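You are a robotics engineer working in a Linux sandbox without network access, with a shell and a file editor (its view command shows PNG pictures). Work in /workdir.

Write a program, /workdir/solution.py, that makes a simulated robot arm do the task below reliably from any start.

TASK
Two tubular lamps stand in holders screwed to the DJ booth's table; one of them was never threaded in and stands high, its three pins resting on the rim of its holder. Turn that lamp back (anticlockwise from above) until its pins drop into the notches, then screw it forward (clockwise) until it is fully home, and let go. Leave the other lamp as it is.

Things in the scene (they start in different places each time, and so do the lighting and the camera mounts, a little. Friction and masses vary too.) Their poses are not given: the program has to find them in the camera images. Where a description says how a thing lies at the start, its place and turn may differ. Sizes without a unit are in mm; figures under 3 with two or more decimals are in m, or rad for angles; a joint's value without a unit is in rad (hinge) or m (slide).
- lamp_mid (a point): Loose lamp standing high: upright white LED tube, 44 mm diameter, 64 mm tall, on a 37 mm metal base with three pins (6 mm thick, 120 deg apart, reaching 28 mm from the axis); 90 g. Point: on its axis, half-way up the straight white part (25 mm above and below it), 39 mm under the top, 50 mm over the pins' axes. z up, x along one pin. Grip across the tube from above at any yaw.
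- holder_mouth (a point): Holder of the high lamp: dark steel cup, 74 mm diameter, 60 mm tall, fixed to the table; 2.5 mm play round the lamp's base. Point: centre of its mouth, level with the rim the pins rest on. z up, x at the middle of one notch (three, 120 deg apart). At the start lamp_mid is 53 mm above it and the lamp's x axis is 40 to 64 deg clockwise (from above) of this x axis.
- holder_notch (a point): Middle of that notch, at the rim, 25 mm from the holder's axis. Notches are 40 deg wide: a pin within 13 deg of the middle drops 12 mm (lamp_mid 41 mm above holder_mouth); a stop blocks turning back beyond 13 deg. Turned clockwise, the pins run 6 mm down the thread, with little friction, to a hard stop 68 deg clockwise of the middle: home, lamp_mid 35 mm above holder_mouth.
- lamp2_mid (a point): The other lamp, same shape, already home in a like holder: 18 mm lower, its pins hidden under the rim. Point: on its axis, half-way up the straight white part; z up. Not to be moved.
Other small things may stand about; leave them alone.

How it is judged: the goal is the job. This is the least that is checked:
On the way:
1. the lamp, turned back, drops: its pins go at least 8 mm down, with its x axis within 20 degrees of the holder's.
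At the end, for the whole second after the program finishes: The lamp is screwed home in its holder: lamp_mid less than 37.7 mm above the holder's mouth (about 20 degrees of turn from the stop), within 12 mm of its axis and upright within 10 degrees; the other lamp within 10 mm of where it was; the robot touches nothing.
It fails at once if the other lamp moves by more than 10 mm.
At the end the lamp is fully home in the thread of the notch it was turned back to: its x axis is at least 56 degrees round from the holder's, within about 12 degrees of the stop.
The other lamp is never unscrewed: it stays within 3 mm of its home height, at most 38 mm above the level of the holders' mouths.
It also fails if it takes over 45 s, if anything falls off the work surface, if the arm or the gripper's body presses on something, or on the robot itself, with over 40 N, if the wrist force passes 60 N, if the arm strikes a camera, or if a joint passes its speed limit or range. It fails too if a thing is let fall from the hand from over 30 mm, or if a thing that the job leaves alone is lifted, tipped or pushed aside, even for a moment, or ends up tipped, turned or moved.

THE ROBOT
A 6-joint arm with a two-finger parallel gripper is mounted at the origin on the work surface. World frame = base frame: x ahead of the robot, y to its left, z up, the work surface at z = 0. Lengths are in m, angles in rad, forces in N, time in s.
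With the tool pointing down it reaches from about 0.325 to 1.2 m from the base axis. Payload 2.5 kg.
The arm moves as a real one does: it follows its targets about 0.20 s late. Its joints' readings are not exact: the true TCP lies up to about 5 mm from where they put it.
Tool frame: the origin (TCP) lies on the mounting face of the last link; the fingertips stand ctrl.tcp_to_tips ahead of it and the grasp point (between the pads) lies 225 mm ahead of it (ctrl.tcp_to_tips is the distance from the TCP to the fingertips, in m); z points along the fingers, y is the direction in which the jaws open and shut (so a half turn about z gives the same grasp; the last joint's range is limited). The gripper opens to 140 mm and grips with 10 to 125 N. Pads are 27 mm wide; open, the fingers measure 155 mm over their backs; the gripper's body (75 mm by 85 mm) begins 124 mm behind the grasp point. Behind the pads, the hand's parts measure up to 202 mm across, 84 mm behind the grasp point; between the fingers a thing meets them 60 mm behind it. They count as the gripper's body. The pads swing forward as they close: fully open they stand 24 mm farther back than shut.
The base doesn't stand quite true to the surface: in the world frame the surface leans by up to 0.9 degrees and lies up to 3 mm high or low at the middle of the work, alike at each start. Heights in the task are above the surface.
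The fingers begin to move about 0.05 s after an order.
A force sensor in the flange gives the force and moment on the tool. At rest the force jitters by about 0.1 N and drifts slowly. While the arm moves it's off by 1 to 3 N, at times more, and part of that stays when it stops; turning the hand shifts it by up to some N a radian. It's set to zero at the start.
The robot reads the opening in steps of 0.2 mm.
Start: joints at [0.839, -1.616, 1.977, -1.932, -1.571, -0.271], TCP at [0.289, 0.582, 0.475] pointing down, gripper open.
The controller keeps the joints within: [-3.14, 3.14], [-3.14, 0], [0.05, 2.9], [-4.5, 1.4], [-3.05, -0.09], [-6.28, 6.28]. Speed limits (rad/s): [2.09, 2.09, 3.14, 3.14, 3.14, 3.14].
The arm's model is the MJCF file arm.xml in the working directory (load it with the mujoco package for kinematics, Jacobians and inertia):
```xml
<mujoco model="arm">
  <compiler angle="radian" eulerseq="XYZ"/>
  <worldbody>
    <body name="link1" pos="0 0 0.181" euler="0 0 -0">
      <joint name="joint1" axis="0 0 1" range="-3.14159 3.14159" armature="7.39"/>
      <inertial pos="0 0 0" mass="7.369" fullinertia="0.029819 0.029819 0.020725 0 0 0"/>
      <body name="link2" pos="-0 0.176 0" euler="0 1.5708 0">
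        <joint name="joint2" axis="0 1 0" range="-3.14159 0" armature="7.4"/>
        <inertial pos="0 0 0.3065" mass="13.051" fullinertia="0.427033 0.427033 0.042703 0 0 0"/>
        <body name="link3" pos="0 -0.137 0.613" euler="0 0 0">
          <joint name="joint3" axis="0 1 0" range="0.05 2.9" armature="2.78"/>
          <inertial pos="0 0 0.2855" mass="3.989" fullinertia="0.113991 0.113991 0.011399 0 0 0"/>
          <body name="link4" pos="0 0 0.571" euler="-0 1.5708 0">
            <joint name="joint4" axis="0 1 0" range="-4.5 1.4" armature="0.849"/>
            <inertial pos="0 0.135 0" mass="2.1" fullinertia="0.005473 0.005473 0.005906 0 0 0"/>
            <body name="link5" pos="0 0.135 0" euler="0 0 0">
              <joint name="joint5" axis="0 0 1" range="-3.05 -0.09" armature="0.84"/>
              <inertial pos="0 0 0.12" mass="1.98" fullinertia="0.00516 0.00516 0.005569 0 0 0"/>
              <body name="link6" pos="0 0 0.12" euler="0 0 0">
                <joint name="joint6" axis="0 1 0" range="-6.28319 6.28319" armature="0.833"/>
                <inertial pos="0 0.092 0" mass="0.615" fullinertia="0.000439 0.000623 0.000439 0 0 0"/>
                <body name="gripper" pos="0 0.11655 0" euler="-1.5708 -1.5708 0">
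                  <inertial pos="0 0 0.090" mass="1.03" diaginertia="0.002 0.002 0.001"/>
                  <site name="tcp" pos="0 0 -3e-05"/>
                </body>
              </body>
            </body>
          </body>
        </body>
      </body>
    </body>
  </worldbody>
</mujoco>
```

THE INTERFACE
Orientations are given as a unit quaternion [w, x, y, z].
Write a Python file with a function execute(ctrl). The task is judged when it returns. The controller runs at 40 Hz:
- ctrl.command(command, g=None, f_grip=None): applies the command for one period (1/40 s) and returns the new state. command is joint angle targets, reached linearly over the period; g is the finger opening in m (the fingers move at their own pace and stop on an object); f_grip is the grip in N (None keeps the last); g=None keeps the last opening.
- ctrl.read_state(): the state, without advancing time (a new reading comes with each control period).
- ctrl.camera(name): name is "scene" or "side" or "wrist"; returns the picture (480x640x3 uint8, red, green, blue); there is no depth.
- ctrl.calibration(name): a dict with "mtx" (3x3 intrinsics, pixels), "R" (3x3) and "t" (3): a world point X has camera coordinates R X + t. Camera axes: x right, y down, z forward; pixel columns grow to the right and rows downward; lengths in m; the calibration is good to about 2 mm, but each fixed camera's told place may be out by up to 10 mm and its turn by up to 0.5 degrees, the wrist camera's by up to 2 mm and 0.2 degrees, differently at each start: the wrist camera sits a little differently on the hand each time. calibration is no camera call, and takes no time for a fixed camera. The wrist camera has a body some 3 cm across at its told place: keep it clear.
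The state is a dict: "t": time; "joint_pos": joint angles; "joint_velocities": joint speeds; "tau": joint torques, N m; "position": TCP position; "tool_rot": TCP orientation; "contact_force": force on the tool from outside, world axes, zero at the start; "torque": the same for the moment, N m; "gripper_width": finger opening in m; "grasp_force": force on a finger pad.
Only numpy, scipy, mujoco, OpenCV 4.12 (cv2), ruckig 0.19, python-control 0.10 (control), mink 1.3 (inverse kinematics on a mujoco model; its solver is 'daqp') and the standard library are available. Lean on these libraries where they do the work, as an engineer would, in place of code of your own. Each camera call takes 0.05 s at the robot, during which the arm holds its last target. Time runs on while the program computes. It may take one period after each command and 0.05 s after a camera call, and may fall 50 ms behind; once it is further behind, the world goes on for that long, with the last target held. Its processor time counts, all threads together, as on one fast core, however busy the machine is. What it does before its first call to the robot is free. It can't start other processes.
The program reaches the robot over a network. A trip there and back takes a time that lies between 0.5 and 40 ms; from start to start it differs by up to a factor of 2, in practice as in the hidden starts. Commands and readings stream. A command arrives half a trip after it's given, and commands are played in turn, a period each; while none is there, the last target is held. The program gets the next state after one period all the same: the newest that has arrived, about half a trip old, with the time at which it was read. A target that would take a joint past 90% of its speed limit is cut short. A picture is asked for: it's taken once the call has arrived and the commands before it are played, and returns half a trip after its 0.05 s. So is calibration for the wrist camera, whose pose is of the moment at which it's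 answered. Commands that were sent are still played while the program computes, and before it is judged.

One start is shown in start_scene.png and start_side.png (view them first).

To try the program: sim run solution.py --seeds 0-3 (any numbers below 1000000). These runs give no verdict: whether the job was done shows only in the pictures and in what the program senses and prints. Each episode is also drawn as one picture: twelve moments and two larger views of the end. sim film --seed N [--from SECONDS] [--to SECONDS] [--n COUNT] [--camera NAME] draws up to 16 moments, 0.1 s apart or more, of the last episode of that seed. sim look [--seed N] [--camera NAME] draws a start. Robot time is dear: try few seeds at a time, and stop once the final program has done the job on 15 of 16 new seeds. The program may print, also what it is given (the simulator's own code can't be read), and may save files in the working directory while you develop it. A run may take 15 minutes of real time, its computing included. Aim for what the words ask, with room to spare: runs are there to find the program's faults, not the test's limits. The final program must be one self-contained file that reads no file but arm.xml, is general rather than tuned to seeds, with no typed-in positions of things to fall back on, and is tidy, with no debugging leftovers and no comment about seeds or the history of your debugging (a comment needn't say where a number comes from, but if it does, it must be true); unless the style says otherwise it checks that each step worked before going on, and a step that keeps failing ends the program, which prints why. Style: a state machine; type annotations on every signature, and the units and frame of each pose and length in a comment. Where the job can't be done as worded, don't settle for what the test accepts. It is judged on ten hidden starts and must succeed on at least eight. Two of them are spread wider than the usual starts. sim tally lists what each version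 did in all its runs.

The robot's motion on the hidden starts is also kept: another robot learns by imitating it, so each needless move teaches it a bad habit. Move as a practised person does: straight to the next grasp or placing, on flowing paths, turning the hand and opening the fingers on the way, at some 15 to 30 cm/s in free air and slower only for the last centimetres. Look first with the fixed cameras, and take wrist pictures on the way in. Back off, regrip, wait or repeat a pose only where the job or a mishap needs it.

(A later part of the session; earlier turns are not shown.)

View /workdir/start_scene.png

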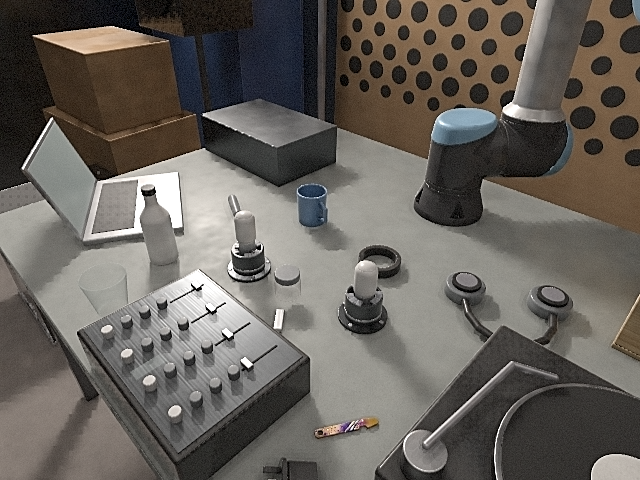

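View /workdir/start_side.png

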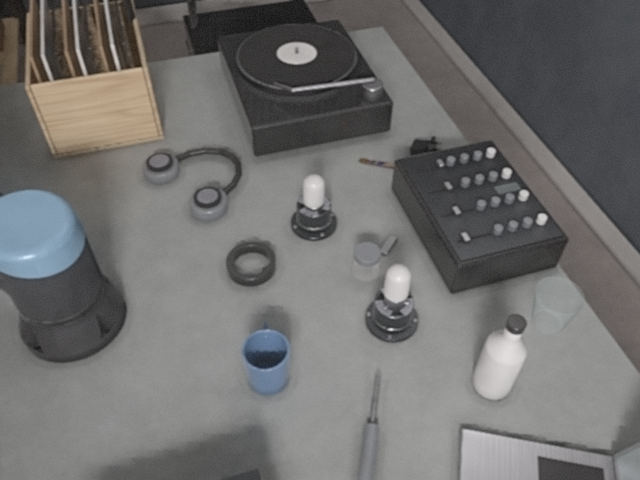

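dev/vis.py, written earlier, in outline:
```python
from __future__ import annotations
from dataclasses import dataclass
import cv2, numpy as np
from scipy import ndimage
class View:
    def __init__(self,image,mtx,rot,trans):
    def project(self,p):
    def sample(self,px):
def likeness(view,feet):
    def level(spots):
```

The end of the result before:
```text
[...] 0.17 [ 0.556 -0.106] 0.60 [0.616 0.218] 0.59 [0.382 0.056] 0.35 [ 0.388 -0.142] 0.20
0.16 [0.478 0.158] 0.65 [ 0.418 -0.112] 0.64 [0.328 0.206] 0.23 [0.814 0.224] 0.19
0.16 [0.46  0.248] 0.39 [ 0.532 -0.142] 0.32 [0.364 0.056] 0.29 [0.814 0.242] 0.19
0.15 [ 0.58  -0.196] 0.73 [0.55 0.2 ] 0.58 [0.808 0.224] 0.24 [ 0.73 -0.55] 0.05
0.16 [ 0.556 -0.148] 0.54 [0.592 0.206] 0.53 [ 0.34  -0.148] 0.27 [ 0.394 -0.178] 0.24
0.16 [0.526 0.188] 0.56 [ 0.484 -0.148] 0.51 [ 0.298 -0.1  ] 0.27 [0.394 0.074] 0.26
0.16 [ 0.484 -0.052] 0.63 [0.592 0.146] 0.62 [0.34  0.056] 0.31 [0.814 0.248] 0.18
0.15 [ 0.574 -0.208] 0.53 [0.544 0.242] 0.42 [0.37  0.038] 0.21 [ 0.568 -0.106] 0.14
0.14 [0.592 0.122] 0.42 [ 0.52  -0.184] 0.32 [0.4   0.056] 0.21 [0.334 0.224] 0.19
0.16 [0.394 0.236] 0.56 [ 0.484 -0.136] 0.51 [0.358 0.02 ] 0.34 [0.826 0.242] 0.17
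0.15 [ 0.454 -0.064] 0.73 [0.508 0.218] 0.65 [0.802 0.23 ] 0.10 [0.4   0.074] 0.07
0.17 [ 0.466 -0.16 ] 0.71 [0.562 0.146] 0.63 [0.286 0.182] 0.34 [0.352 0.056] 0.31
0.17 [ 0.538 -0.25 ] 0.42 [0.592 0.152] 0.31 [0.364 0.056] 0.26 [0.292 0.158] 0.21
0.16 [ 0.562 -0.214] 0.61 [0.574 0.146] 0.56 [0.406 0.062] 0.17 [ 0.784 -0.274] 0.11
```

```bash
cd /workdir; cat > dev/fit.py <<'E'
import sys; sys.path.insert(0,'dev')
from vis import *
import vis, pickle,glob
def outline(view,foot,mid,FR=.052,FH=.005):
    to=view.centre-foot; dist=np.hypot(*to[:2]); front=np.array([to[0],to[1],0])/dist; side=np.cross(UP,front)
    out=[]
    def arc(r,z,a): return foot+r*(np.outer(np.cos(a),front)+np.outer(np.sin(a),side))+z*UP
    def wall(r,z0,z1,s,n):
        a=s*np.arccos(r/dist); return arc(r,0,np.full(n,a))+np.outer(np.linspace(z0,z1,n),UP)
    out.append(arc(FR,0,np.linspace(-1.4,1.4,20)))
    for s in(1,-1):
        out.append(arc(FR,FH,s*np.linspace(1.6,2.2,5)))
        out.append(wall(CUP_RADIUS,.02,.06,s,5))
        out.append(wall(TUBE_RADIUS,mid-.025,mid+.025,s,8))
    out.append(arc(CUP_RADIUS,.06,np.linspace(-2.2,2.2,30)))
    out.append(arc(TUBE_RADIUS,mid-.025,np.linspace(-1.3,1.3,9)))
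    sc=np.array([.022,.022,.014]); c=foot+(mid+.025)*UP
    e=(view.centre-c)/sc; d=np.linalg.norm(e); e/=d; u=np.cross(e,side)
    if u[2]<0:u=-u
    a=np.linspace(-1.4,1.4,15)
    out.append(c+sc*(e/d+np.sqrt(1-1/d**2)*(np.outer(np.cos(a),u)+np.outer(np.sin(a),side))))
    return out
if __name__=='__main__':
  from scipy.optimize import minimize
  T=[]
  for f in sorted(glob.glob('data/cap_*'))[:4]:
    d=pickle.load(open(f,'rb'))
    vs=[View(d[n][0],d[n][1]['mtx'],d[n][1]['R'],d[n][1]['t']) for n in('scene','side')]
    row=[]
    for p,_ in candidates(vs,2):
      for v,n in zip(vs,('scene','side')):
        def score(q,mid):
            s=0
            for o in outline(v,np.r_[q,0],mid):
                px=v.project(o); t=np.gradient(px,axis=0); nn=t[:,::-1]*[1,-1]/np.linalg.norm(t,axis=1,keepdims=True)
                g=v.sample(np.stack([px+nn,px-nn],1)); s+=np.sqrt(np.abs(g[:,0]-g[:,1])).sum()
            return -s
        best=min((score(p[:2]+[a,b],m),a,b,m) for a in np.arange(-.016,.017,.002) for b in np.arange(-.016,.017,.002) for m in(.095,.113))
        r=minimize(lambda x:score(x[:2]/1e3,x[2]/1e3),np.r_[p[:2]+best[1:3],best[3]]*1e3,method='Powell').x/1e3
        print(n,r.round(4))
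        u,w=v.project(np.r_[r[:2],.06]).astype(int)
        im=cv2.resize(d[n][0][w-50:w+50,u-40:u+40],None,fx=5,fy=5,interpolation=cv2.INTER_CUBIC)
        for o in outline(v,np.r_[r[:2],0],r[2]):
            for q in (v.project(o)-[u-40,w-50]+.5)*5-.5: cv2.circle(im,tuple(q.round().astype(int)),1,(255,0,0),-1)
        row.append(im)
    T.append(np.hstack(row))
  cv2.imwrite('pics/fit.png',np.vstack(T[:3])[...,::-1])
E
python dev/fit.py
```

View /workdir/pics/fit.png

```text
scene [ 0.6001 -0.2233  0.1107]
side [ 0.5901 -0.2382  0.1095]
scene [0.5294 0.1571 0.0922]
side [0.5215 0.1451 0.0942]
scene [0.4559 0.1095 0.1137]
side [0.4635 0.1127 0.1102]
scene [ 0.5563 -0.1166  0.0956]
side [ 0.5621 -0.11    0.0935]
scene [ 0.5557 -0.1036  0.094 ]
side [ 0.5657 -0.1072  0.0928]
scene [0.6133 0.2183 0.111 ]
side [0.6236 0.2223 0.1135]
scene [0.4829 0.1552 0.095 ]
side [0.4828 0.1452 0.0927]
scene [ 0.4225 -0.1063  0.1118]
side [ 0.4212 -0.1132  0.1104]
```

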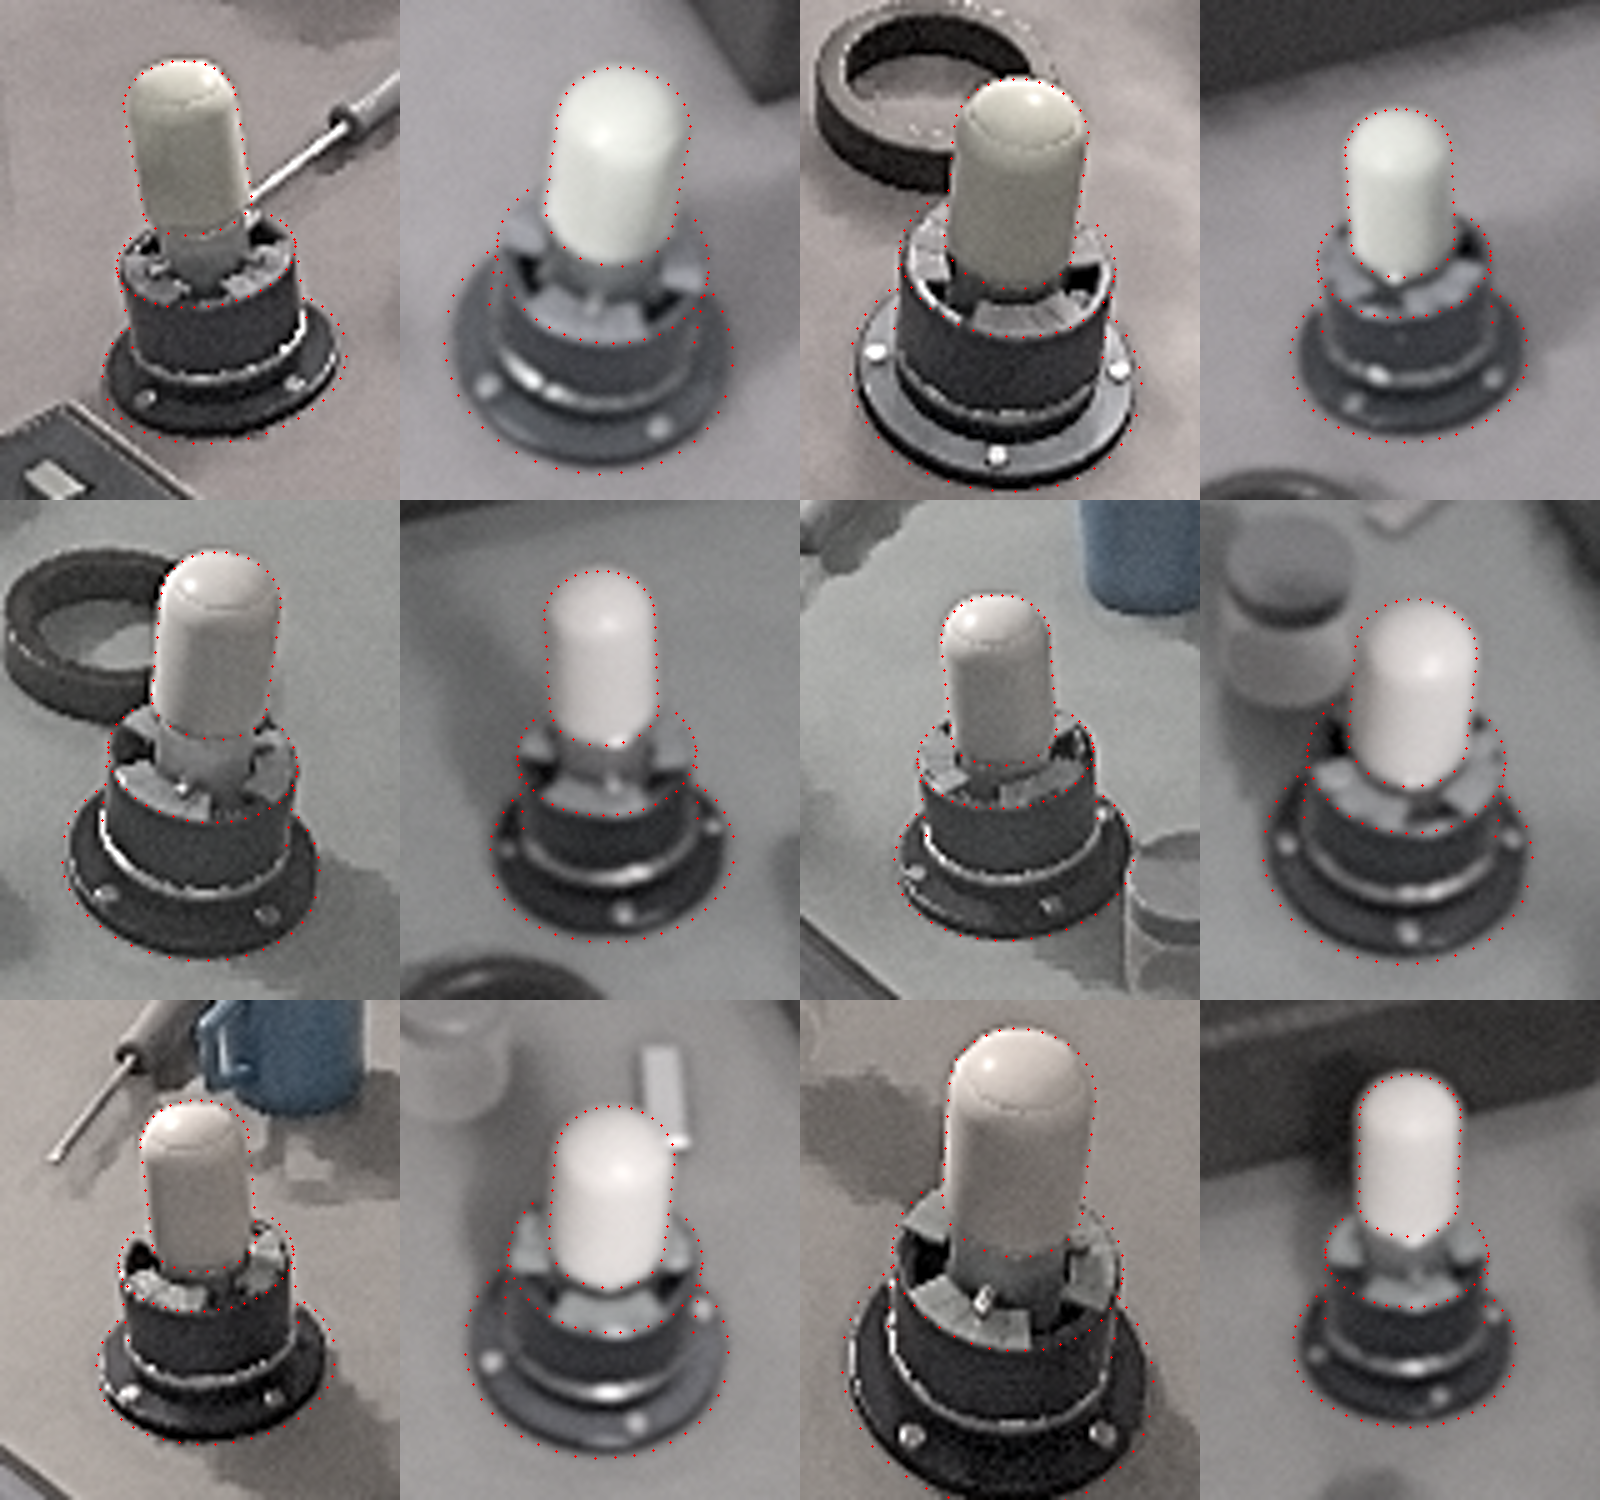

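```bash
cd /workdir; cat > dev/exp1.py <<'E'
import sys; sys.path.insert(0,'/workdir/dev')
from vis import *
from fit import outline
import mujoco, mink, pickle, time
from scipy.spatial.transform import Rotation as Rot
def coarse(vs):
    res=[]
    for p,_ in candidates(vs,2):
        r=[]
        for v in vs:
            best=[]
            for mid in(.095,.113):
                o=outline(v,p,mid,.05); P=np.vstack(o)
                t=np.vstack([np.gradient(v.project(a),axis=0) for a in o]); nn=t[:,::-1]*[1,-1]/np.linalg.norm(t,axis=1,keepdims=True)
                g=np.arange(-.02,.021,.0015); D=np.array([(a,b,0) for a in g for b in g])
                px=v.project(P+D[:,None]); s=np.sqrt(abs(v.sample(px+nn)-v.sample(px-nn))).mean(1)
                best.append((s.max(),mid,*(p+D[s.argmax()])))
            r.append(max(best))
        res.append(np.mean(r,0))
    print(np.round(res,4))
    return max(res,key=lambda r:r[1])[2:]
def execute(ctrl):
    m=mujoco.MjModel.from_xml_path('arm.xml'); cfg=mink.Configuration(m); task=mink.FrameTask('tcp','site',1,1)
    vs=[]
    for n in('scene','side'):
        c=ctrl.calibration(n); vs.append(View(ctrl.camera(n),c['mtx'],c['R'],c['t']))
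    foot=coarse(vs); s=ctrl.read_state(); cfg.update(s['joint_pos']); quat=s['tool_rot']; cur=s['position'].copy()
    log=[];pics=[]
    def go(p,T,g,snap=()):
        nonlocal cur
        n=int(T*40)
        for i in range(1,n+1):
            u=i/n; x=cur+(p-cur)*u**3*(10-15*u+6*u*u)
            task.set_target(mink.SE3(np.r_[quat,x]))
            for _ in range(2): cfg.integrate_inplace(mink.solve_ik(cfg,[task],1,'daqp',1e-9),1)
            log.append((x,ctrl.command(cfg.q.copy(),g)))
            if i in snap: pic()
        cur=p
    def pic():
        a=ctrl.read_state(); im=ctrl.camera('wrist'); b=ctrl.read_state(); pics.append((im,a,b,len(log)))
    c0=ctrl.calibration('wrist'); s0=ctrl.read_state()
    go(foot+[0,0,.47],2.5,.09,(60,70,80)); go(cur,.5,.09); pic()
    go(foot+[0,0,.43],.6,.09,(18,)); go(cur,.5,.09); pic()
    go(foot+[0,0,.40],.6,.09); go(cur,.5,.09); pic()
    go(foot+[0,0,.345],1,.09); go(cur,.5,.09); pic()
    c1=ctrl.calibration('wrist'); s1=ctrl.read_state()
    pickle.dump(dict(log=log,pics=pics,c0=c0,s0=s0,c1=c1,s1=s1,foot=foot),open(f'data/e1_{time.time_ns()}.pkl','wb'))
E
sim run dev/exp1.py --seeds 0-2
cat > dev/show1.py <<'E'
import pickle,glob,cv2,numpy as np
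T=[]
for f in sorted(glob.glob('data/e1_*')):
    d=pickle.load(open(f,'rb'))
    T.append(np.hstack([d['pics'][i][0] for i in(1,3,6)]))
    print(d['foot'],[(p[1]['t'],p[2]['t'],d['log'][p[3]][1]['t'] if p[3]<len(d['log']) else 0) for p in d['pics']])
cv2.imwrite('pics/w.png',np.vstack(T)[...,::-1])
E
python dev/show1.py
```

View /workdir/pics/w.png

```text
seed 0: ran (8.67 s, 0.07 s of it while the program computed)
  peaks (forces smoothed over 0.04 s; joint_speed as a share of its limit): {'wrist_N': 1.92, 'joint_speed': 0.37}
  printed:
    [[ 5.6441  0.113   0.4595  0.1103  0.    ]
     [ 5.483   0.095   0.5593 -0.1132  0.    ]]
seed 1: ran (8.66 s, 0.05 s of it while the program computed)
  peaks (forces smoothed over 0.04 s; joint_speed as a share of its limit): {'wrist_N': 3.22, 'joint_speed': 0.64}
  printed:
    [[ 5.3468  0.113   0.5953 -0.2302  0.    ]
     [ 5.9821  0.095   0.5263  0.1508  0.    ]]
seed 2: ran (8.68 s, 0.06 s of it while the program computed)
  peaks (forces smoothed over 0.04 s; joint_speed as a share of its limit): {'wrist_N': 1.85, 'joint_speed': 0.28}
  printed:
    [[ 5.8958  0.095   0.5608 -0.1057  0.    ]
     [ 6.1089  0.113   0.6185  0.2205  0.    ]]
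seed 0 drawn, picture: /workdir/pics/film_19_0.png
seed 1 drawn, picture: /workdir/pics/film_19_1.png
seed 2 drawn, picture: /workdir/pics/film_19_2.png
3 run
[0.4595  0.11025 0.     ] [(1.6917, 1.75, 1.775), (2.0, 2.0583, 2.0833), (2.3083, 2.375, 2.4), (3.375, 3.4333, 3.4583), (3.8833, 3.9417, 3.9667), (4.5917, 4.65, 4.675), (5.75, 5.8083, 5.8333), (7.3083, 7.375, 0)]
[ 0.59525 -0.23025  0.     ] [(1.6667, 1.725, 1.75), (1.975, 2.0333, 2.0583), (2.2833, 2.35, 2.375), (3.35, 3.4083, 3.4333), (3.8583, 3.925, 3.95), (4.575, 4.6333, 4.6583), (5.7333, 5.7917, 5.8167), (7.2917, 7.3583, 0)]
[0.6185 0.2205 0.    ] [(1.6833, 1.7417, 1.7667), (1.9917, 2.05, 2.075), (2.3, 2.3583, 2.3833), (3.3583, 3.425, 3.45), (3.875, 3.9417, 3.9667), (4.5917, 4.6583, 4.6833), (5.7583, 5.8167, 5.8417), (7.3167, 7.375, 0)]
```

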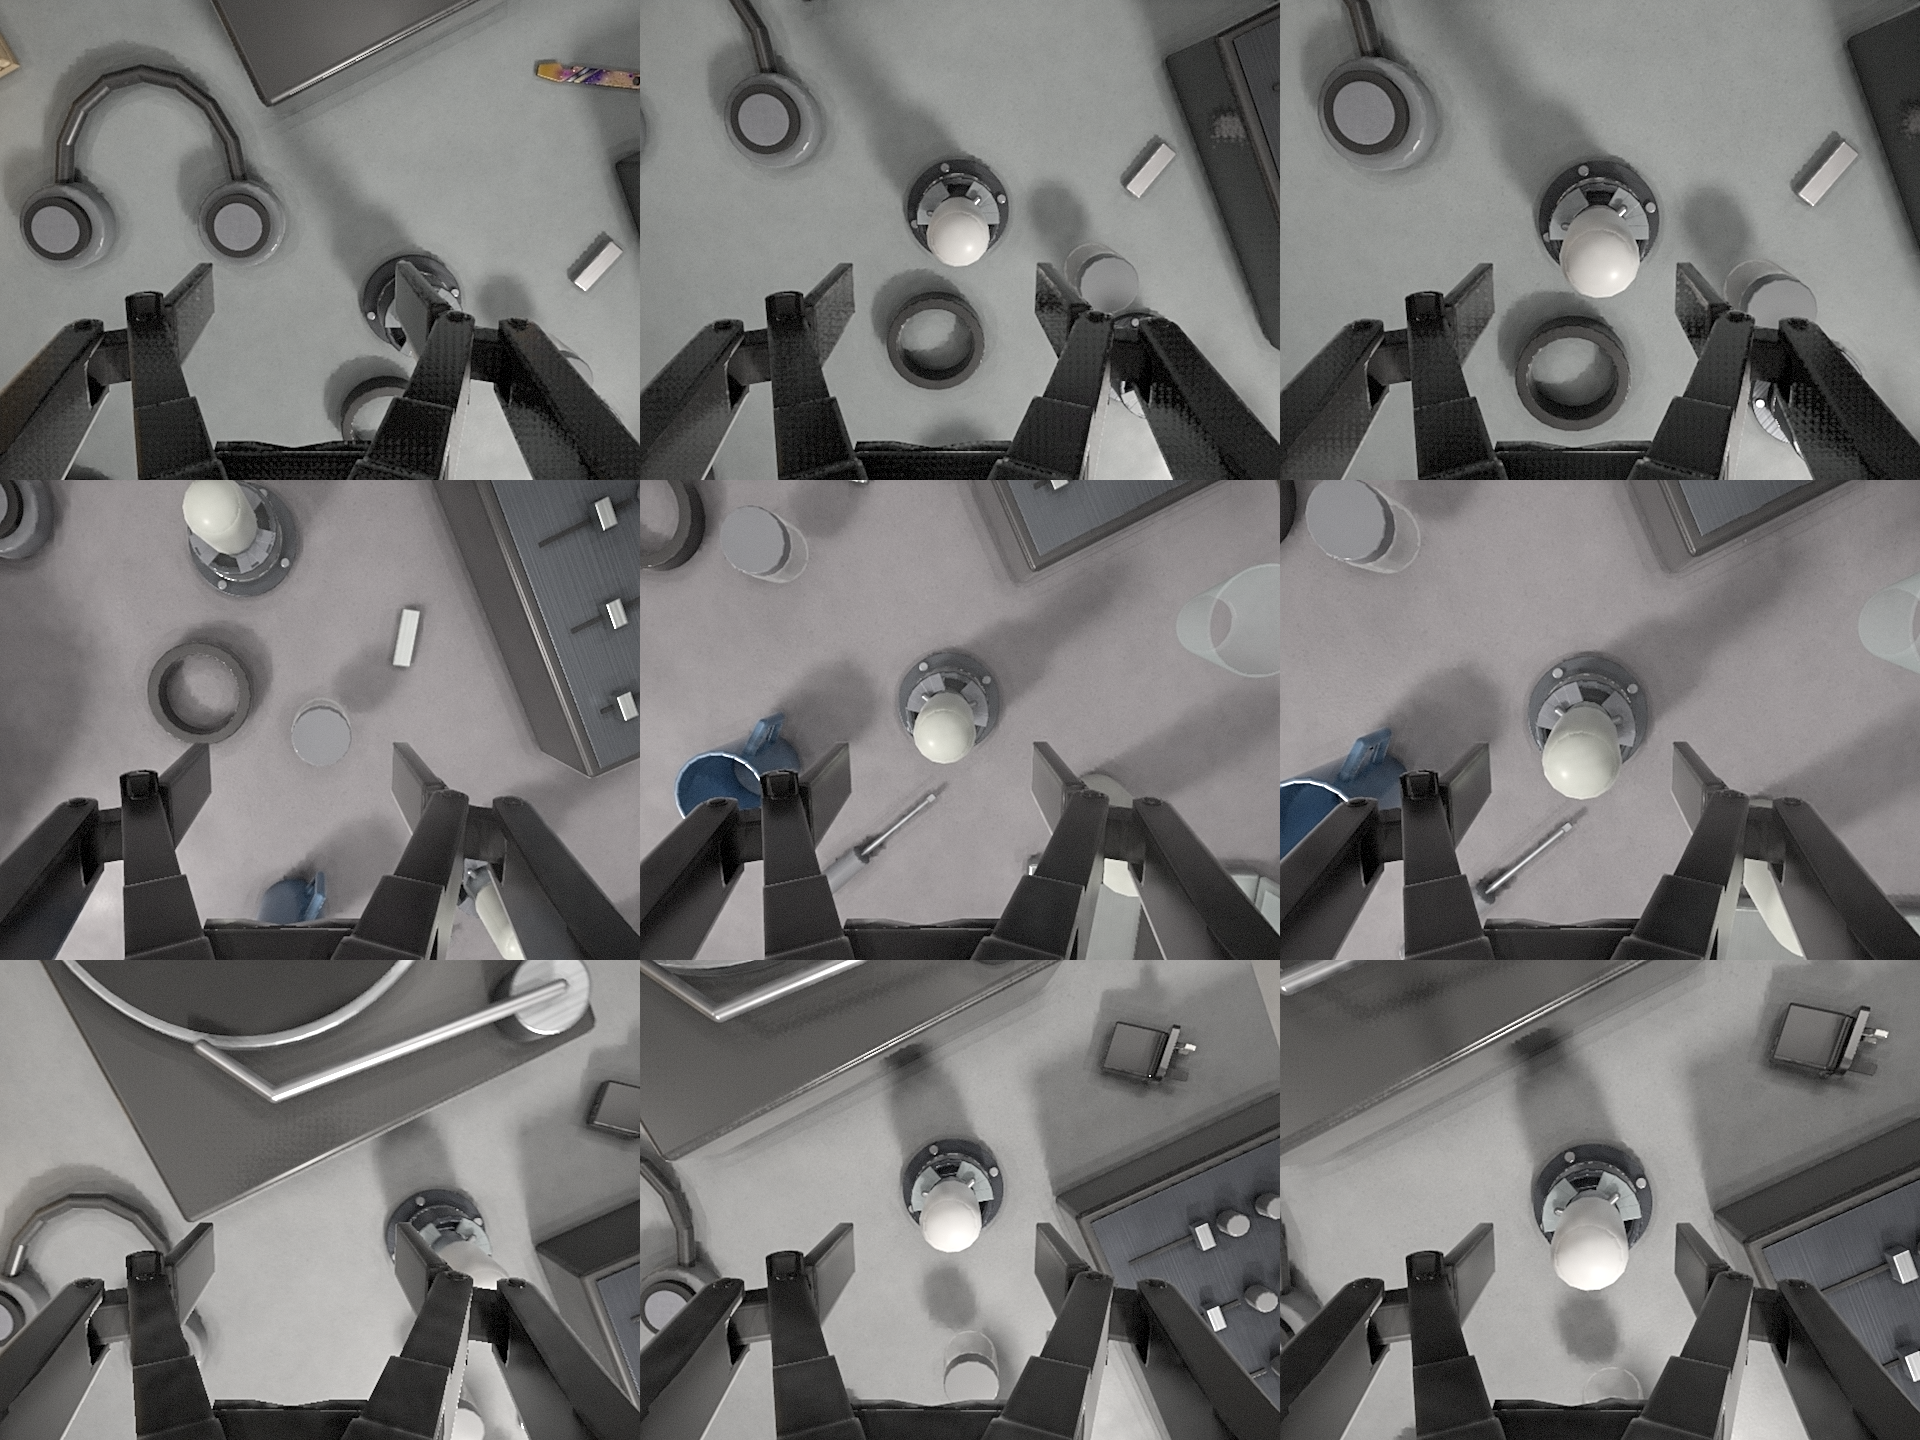

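```bash
cd /workdir; cat > dev/b.py <<'E'
import pickle,glob,cv2,numpy as np
fs=sorted(glob.glob('data/cap_*'))
T=[]
for i in (14,5):
    d=pickle.load(open(fs[i],'rb')); T.append(np.hstack([d['scene'][0],d['side'][0]]))
cv2.imwrite('pics/b.png',np.vstack(T)[...,::-1])
T=[]
for f in sorted(glob.glob('data/e1_*')):
    d=pickle.load(open(f,'rb'))
    T.append(np.hstack([cv2.resize(d['pics'][i][0][140:340,220:420],None,fx=2.5,fy=2.5,interpolation=cv2.INTER_CUBIC) for i in(4,6,7)]))
cv2.imwrite('pics/w.png',np.vstack(T)[...,::-1])
import matplotlib
E
python dev/b.py
```

View /workdir/pics/b.png

View /workdir/pics/w.png

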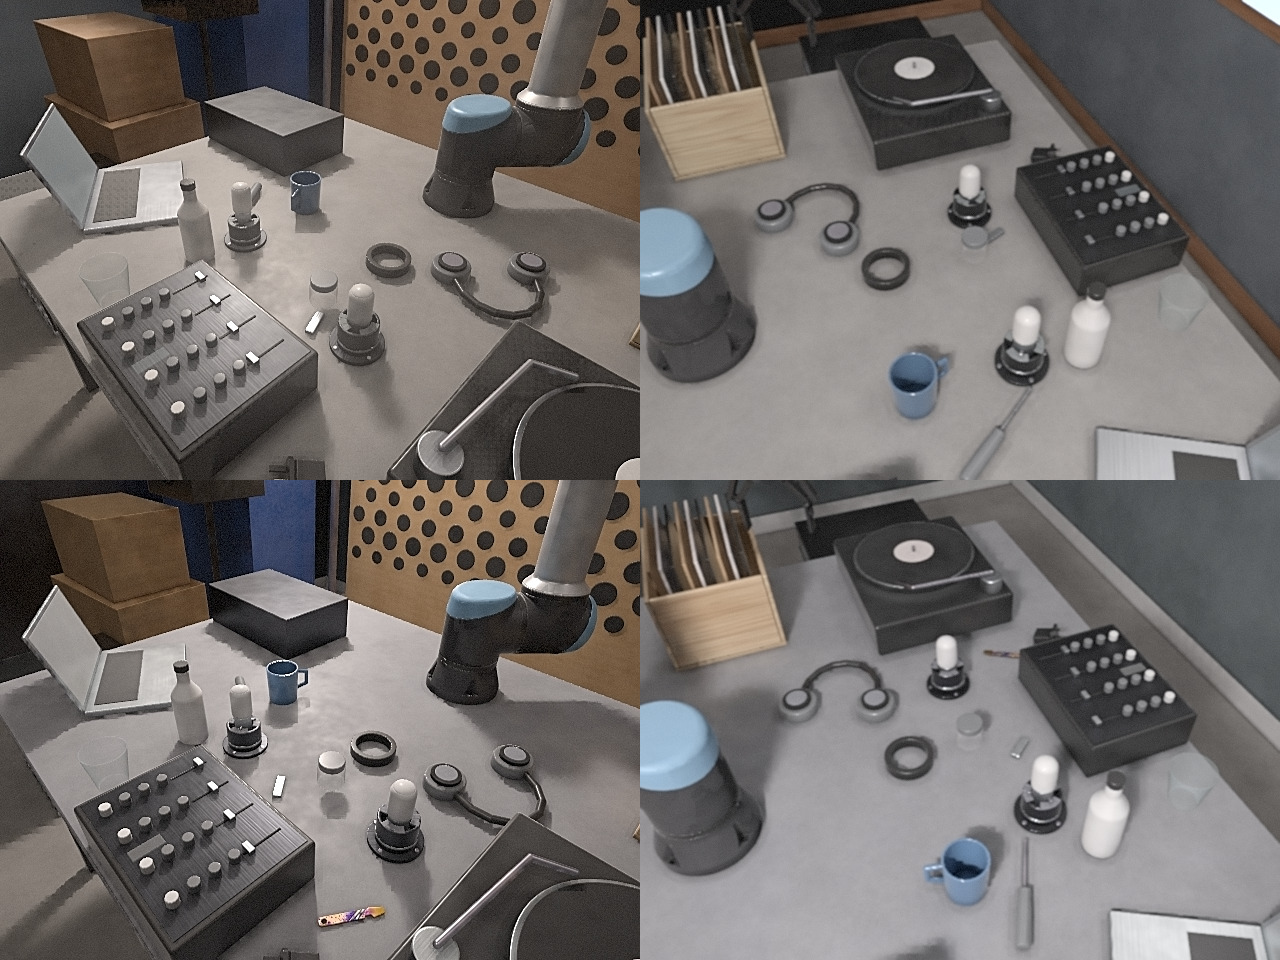

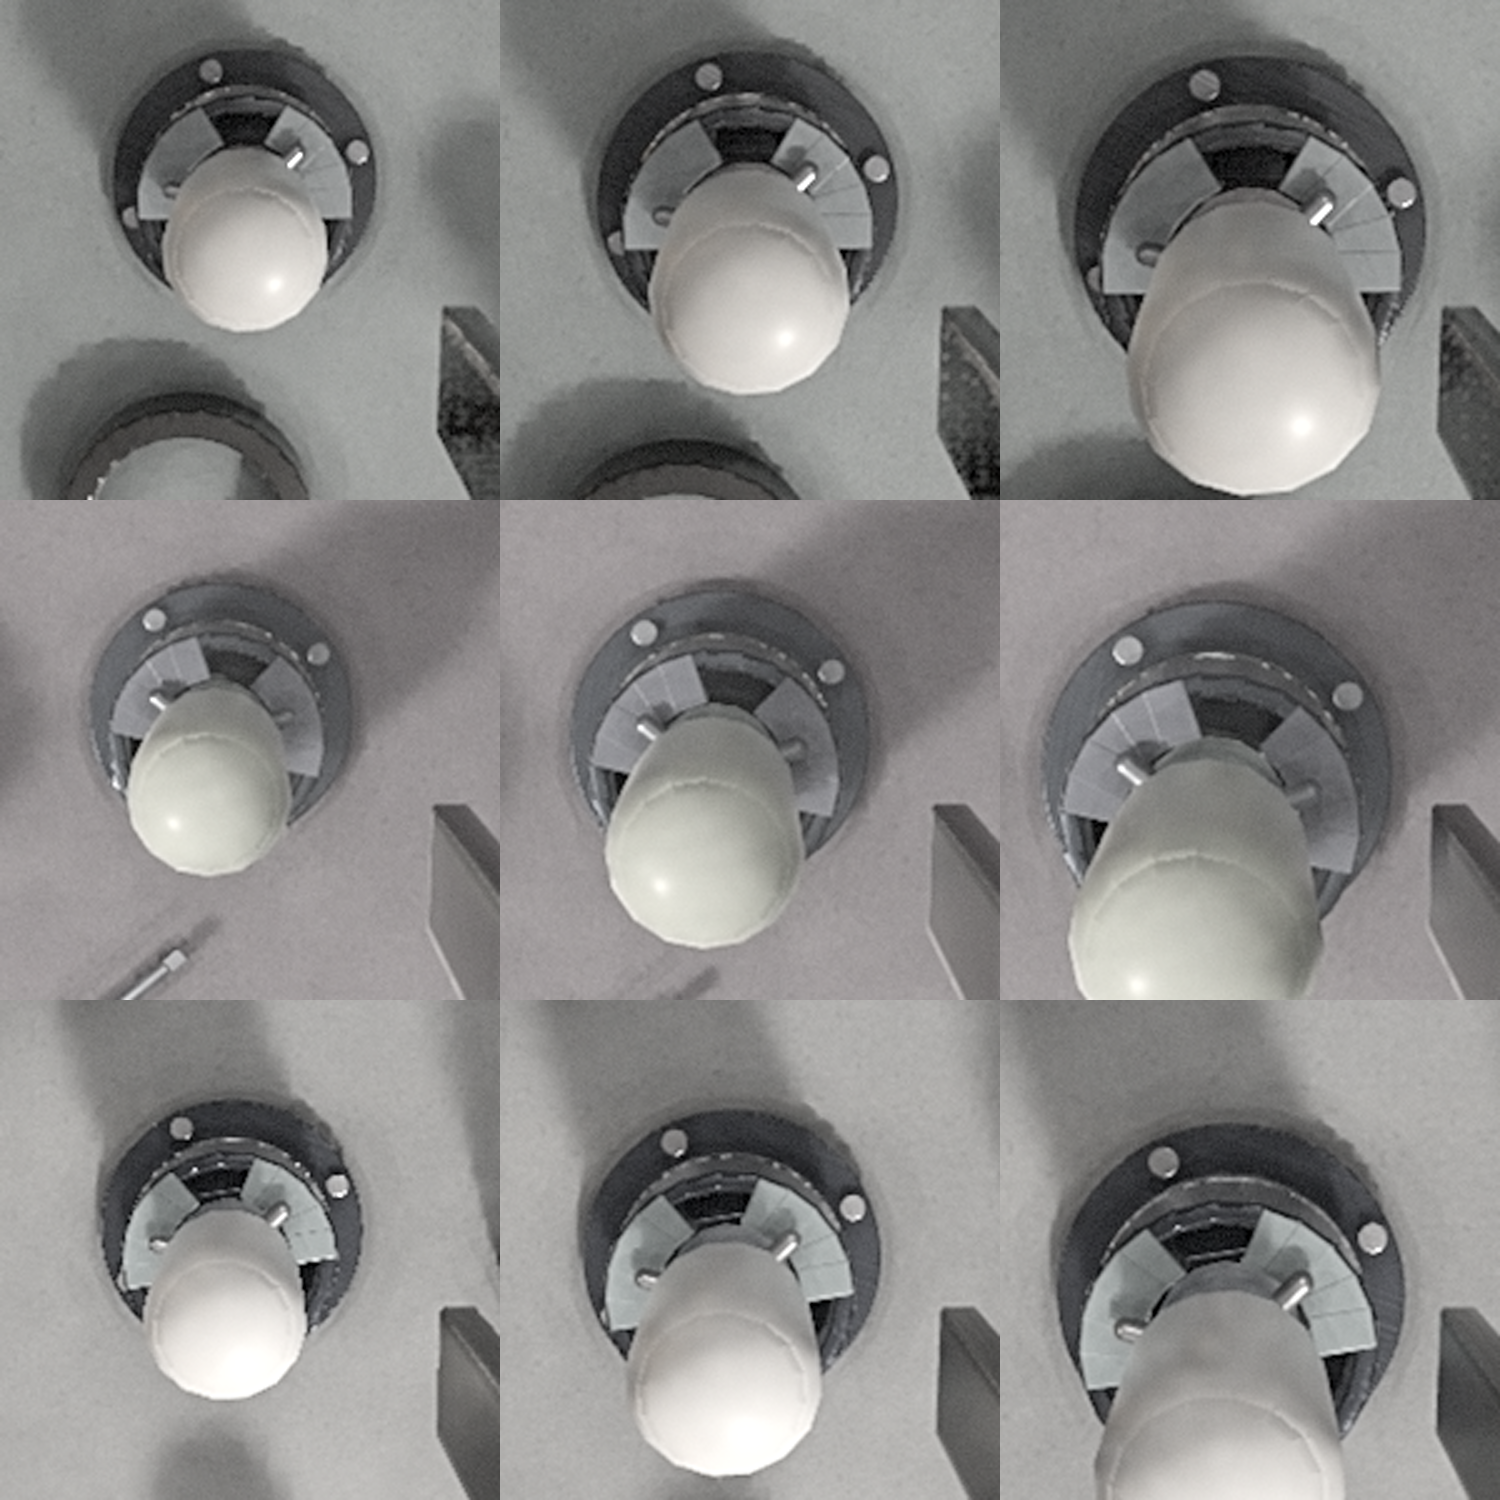

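```bash
cd /workdir; cat > dev/w.py <<'E'
import sys; sys.path.insert(0,'dev')
from fit import *
from scipy.optimize import minimize
from scipy.spatial.transform import Rotation as Rot
np.set_printoptions(precision=1,suppress=True,linewidth=150)
fs=sorted(glob.glob('data/cap_*'))
for i,a,b in((14,(188,183),(457,289)),(5,(181,184),(477,298))):
    d=pickle.load(open(fs[i],'rb')); P=[d[n][1]['mtx']@np.c_[d[n][1]['R'],d[n][1]['t']] for n in('scene','side')]
    X=cv2.triangulatePoints(*P,np.array(a,float),np.array(b,float)).ravel(); print('bottle',X[:3]/X[3]*1e3)
def pose(s): return Rot.from_quat(s['tool_rot'],scalar_first=True).as_matrix(),s['position']
def wo(view,foot,mid,FR=.05):
    to=view.centre-foot; dist=np.hypot(*to[:2]); front=np.array([to[0],to[1],0])/dist; side=np.cross(UP,front)
    def arc(r,z,a): return foot+r*(np.outer(np.cos(a),front)+np.outer(np.sin(a),side))+z*UP
    o=outline(view,foot,mid)
    return [arc(FR,.002,np.linspace(-2,2,40)),arc(.037,.06,np.linspace(-1.7,1.7,30)),o[3],o[6],arc(.022,mid-.025,np.linspace(-1.1,1.1,12)),o[-1]]
T=[]
for f in sorted(glob.glob('data/e1_*')):
    d=pickle.load(open(f,'rb'))
    for c,s in((d['c1'],d['s1']),(d['c0'],d['s0'])):
        R,p=pose(s); Rc=c['R']@R; tc=c['R']@p+c['t']; print('cam in tool',-Rc.T@tc*1e3)
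    row=[]
    for k in range(3,8):
        im,a,b,n=d['pics'][k]; R,p=pose(b); Rw=Rc@R.T
        v=View(im,c['mtx'],Rw,tc-Rw@p)
        o=wo(v,d['foot'],.113); 
        def sc(D):
            f0=d['foot']+np.mean(D,0); o=wo(v,f0,.113); P=np.vstack(o)
            t=np.vstack([np.gradient(v.project(a),axis=0) for a in o]); nn=t[:,::-1]*[1,-1]/np.linalg.norm(t,axis=1,keepdims=True)
            px=v.project(P+(D-np.mean(D,0))[:,None]); return np.sqrt(abs(v.sample(px+nn)-v.sample(px-nn))).mean(1)
        x=np.zeros(3)
        for st,n_,zs,nz in((.001,15,.004,2),(.0004,4,.001,5),(.0002,3,.0005,3)):
            g=np.arange(-n_,n_+1)*st; D=x+np.array([(a_,b_,c_) for a_ in g for b_ in g for c_ in np.arange(-nz,nz+1)*zs]); s=sc(D); x=D[s.argmax()]
        print(k,(d['foot']+x)*1e3,s.max().round(2),'pre-post',(a['position']-b['position'])*1e3)
        if k in(4,6,7):
            z=cv2.resize(im[140:340,220:420],None,fx=2.5,fy=2.5,interpolation=cv2.INTER_CUBIC)
            for q in (v.project(np.vstack(wo(v,d['foot']+x,.113)))-[220,140]+.5)*2.5-.5: cv2.circle(z,tuple(q.round().astype(int)),1,(255,0,0),-1)
            row.append(z)
    T.append(np.hstack(row))
cv2.imwrite('pics/w.png',np.vstack(T)[...,::-1])
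import matplotlib.pyplot as plt
fig,ax=plt.subplots(3,1,figsize=(14,12))
L=d['log']; t=np.array([s['t'] for _,s in L])
ax[0].plot(t,[x[2] for x,_ in L],t,[s['position'][2] for _,s in L]); ax[1].plot(t,[s['contact_force'] for _,s in L]); ax[2].plot(t,[s['torque'] for _,s in L]); plt.savefig('pics/p.png')
print((L[-1][0]-L[-1][1]['position'])*1e3,[ (round(s['t'],2),s['gripper_width']) for _,s in L[:30:3]])
E
python dev/w.py
```

View /workdir/pics/w.png

View /workdir/pics/p.png

```text
bottle [ 645.2 -271.8  180.1]
bottle [ 651.7 -294.   192.5]
cam in tool [65.4  5.  20.7]
cam in tool [65.4  5.  20.7]
3 [471.3 113.9   1. ] 4.73 pre-post [-0.  0.  0.]
4 [471.1 113.7  -4. ] 4.74 pre-post [0.  0.  5.9]
5 [471.1 113.7   1.5] 4.6 pre-post [-0. -0.  0.]
6 [470.7 113.5   0.5] 4.67 pre-post [-0.  0.  0.]
7 [470.7 113.3  -0.5] 4.97 pre-post [0. 0. 0.]
cam in tool [65.4  5.  20.7]
cam in tool [65.4  5.  20.7]
3 [ 591.9 -234.8   -3. ] 4.02 pre-post [-0.  0. -0.]
4 [ 591.7 -234.8  -10. ] 3.91 pre-post [ 0.  -0.   6.8]
5 [ 591.9 -234.4   -1.5] 3.98 pre-post [-0. -0.  0.]
6 [ 591.9 -233.8   -0.5] 4.0 pre-post [-0.  0.  0.]
7 [ 592.1 -233.8   -0.5] 3.94 pre-post [-0.  0.  0.]
cam in tool [65.4  5.  20.7]
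cam in tool [65.4  5.  20.7]
3 [616.9 208.9   0.5] 5.34 pre-post [-0.  0. -0.]
4 [616.5 208.3  -8.5] 5.22 pre-post [0.  0.  6.8]
5 [616.5 208.9  -0.5] 5.26 pre-post [-0.  0.  0.]
6 [616.3 208.7  -0.5] 5.13 pre-post [-0. -0.  0.]
7 [616.1 208.9   0. ] 5.17 pre-post [-0. -0.  0.]
[ 0. -0. -0.] [(0.21, 0.139956), (0.28, 0.132038), (0.36, 0.11341999999999999), (0.43, 0.094802), (0.51, 0.090094), (0.58, 0.090094), (0.66, 0.090094), (0.73, 0.090094), (0.81, 0.090094), (0.88, 0.090094)]
```

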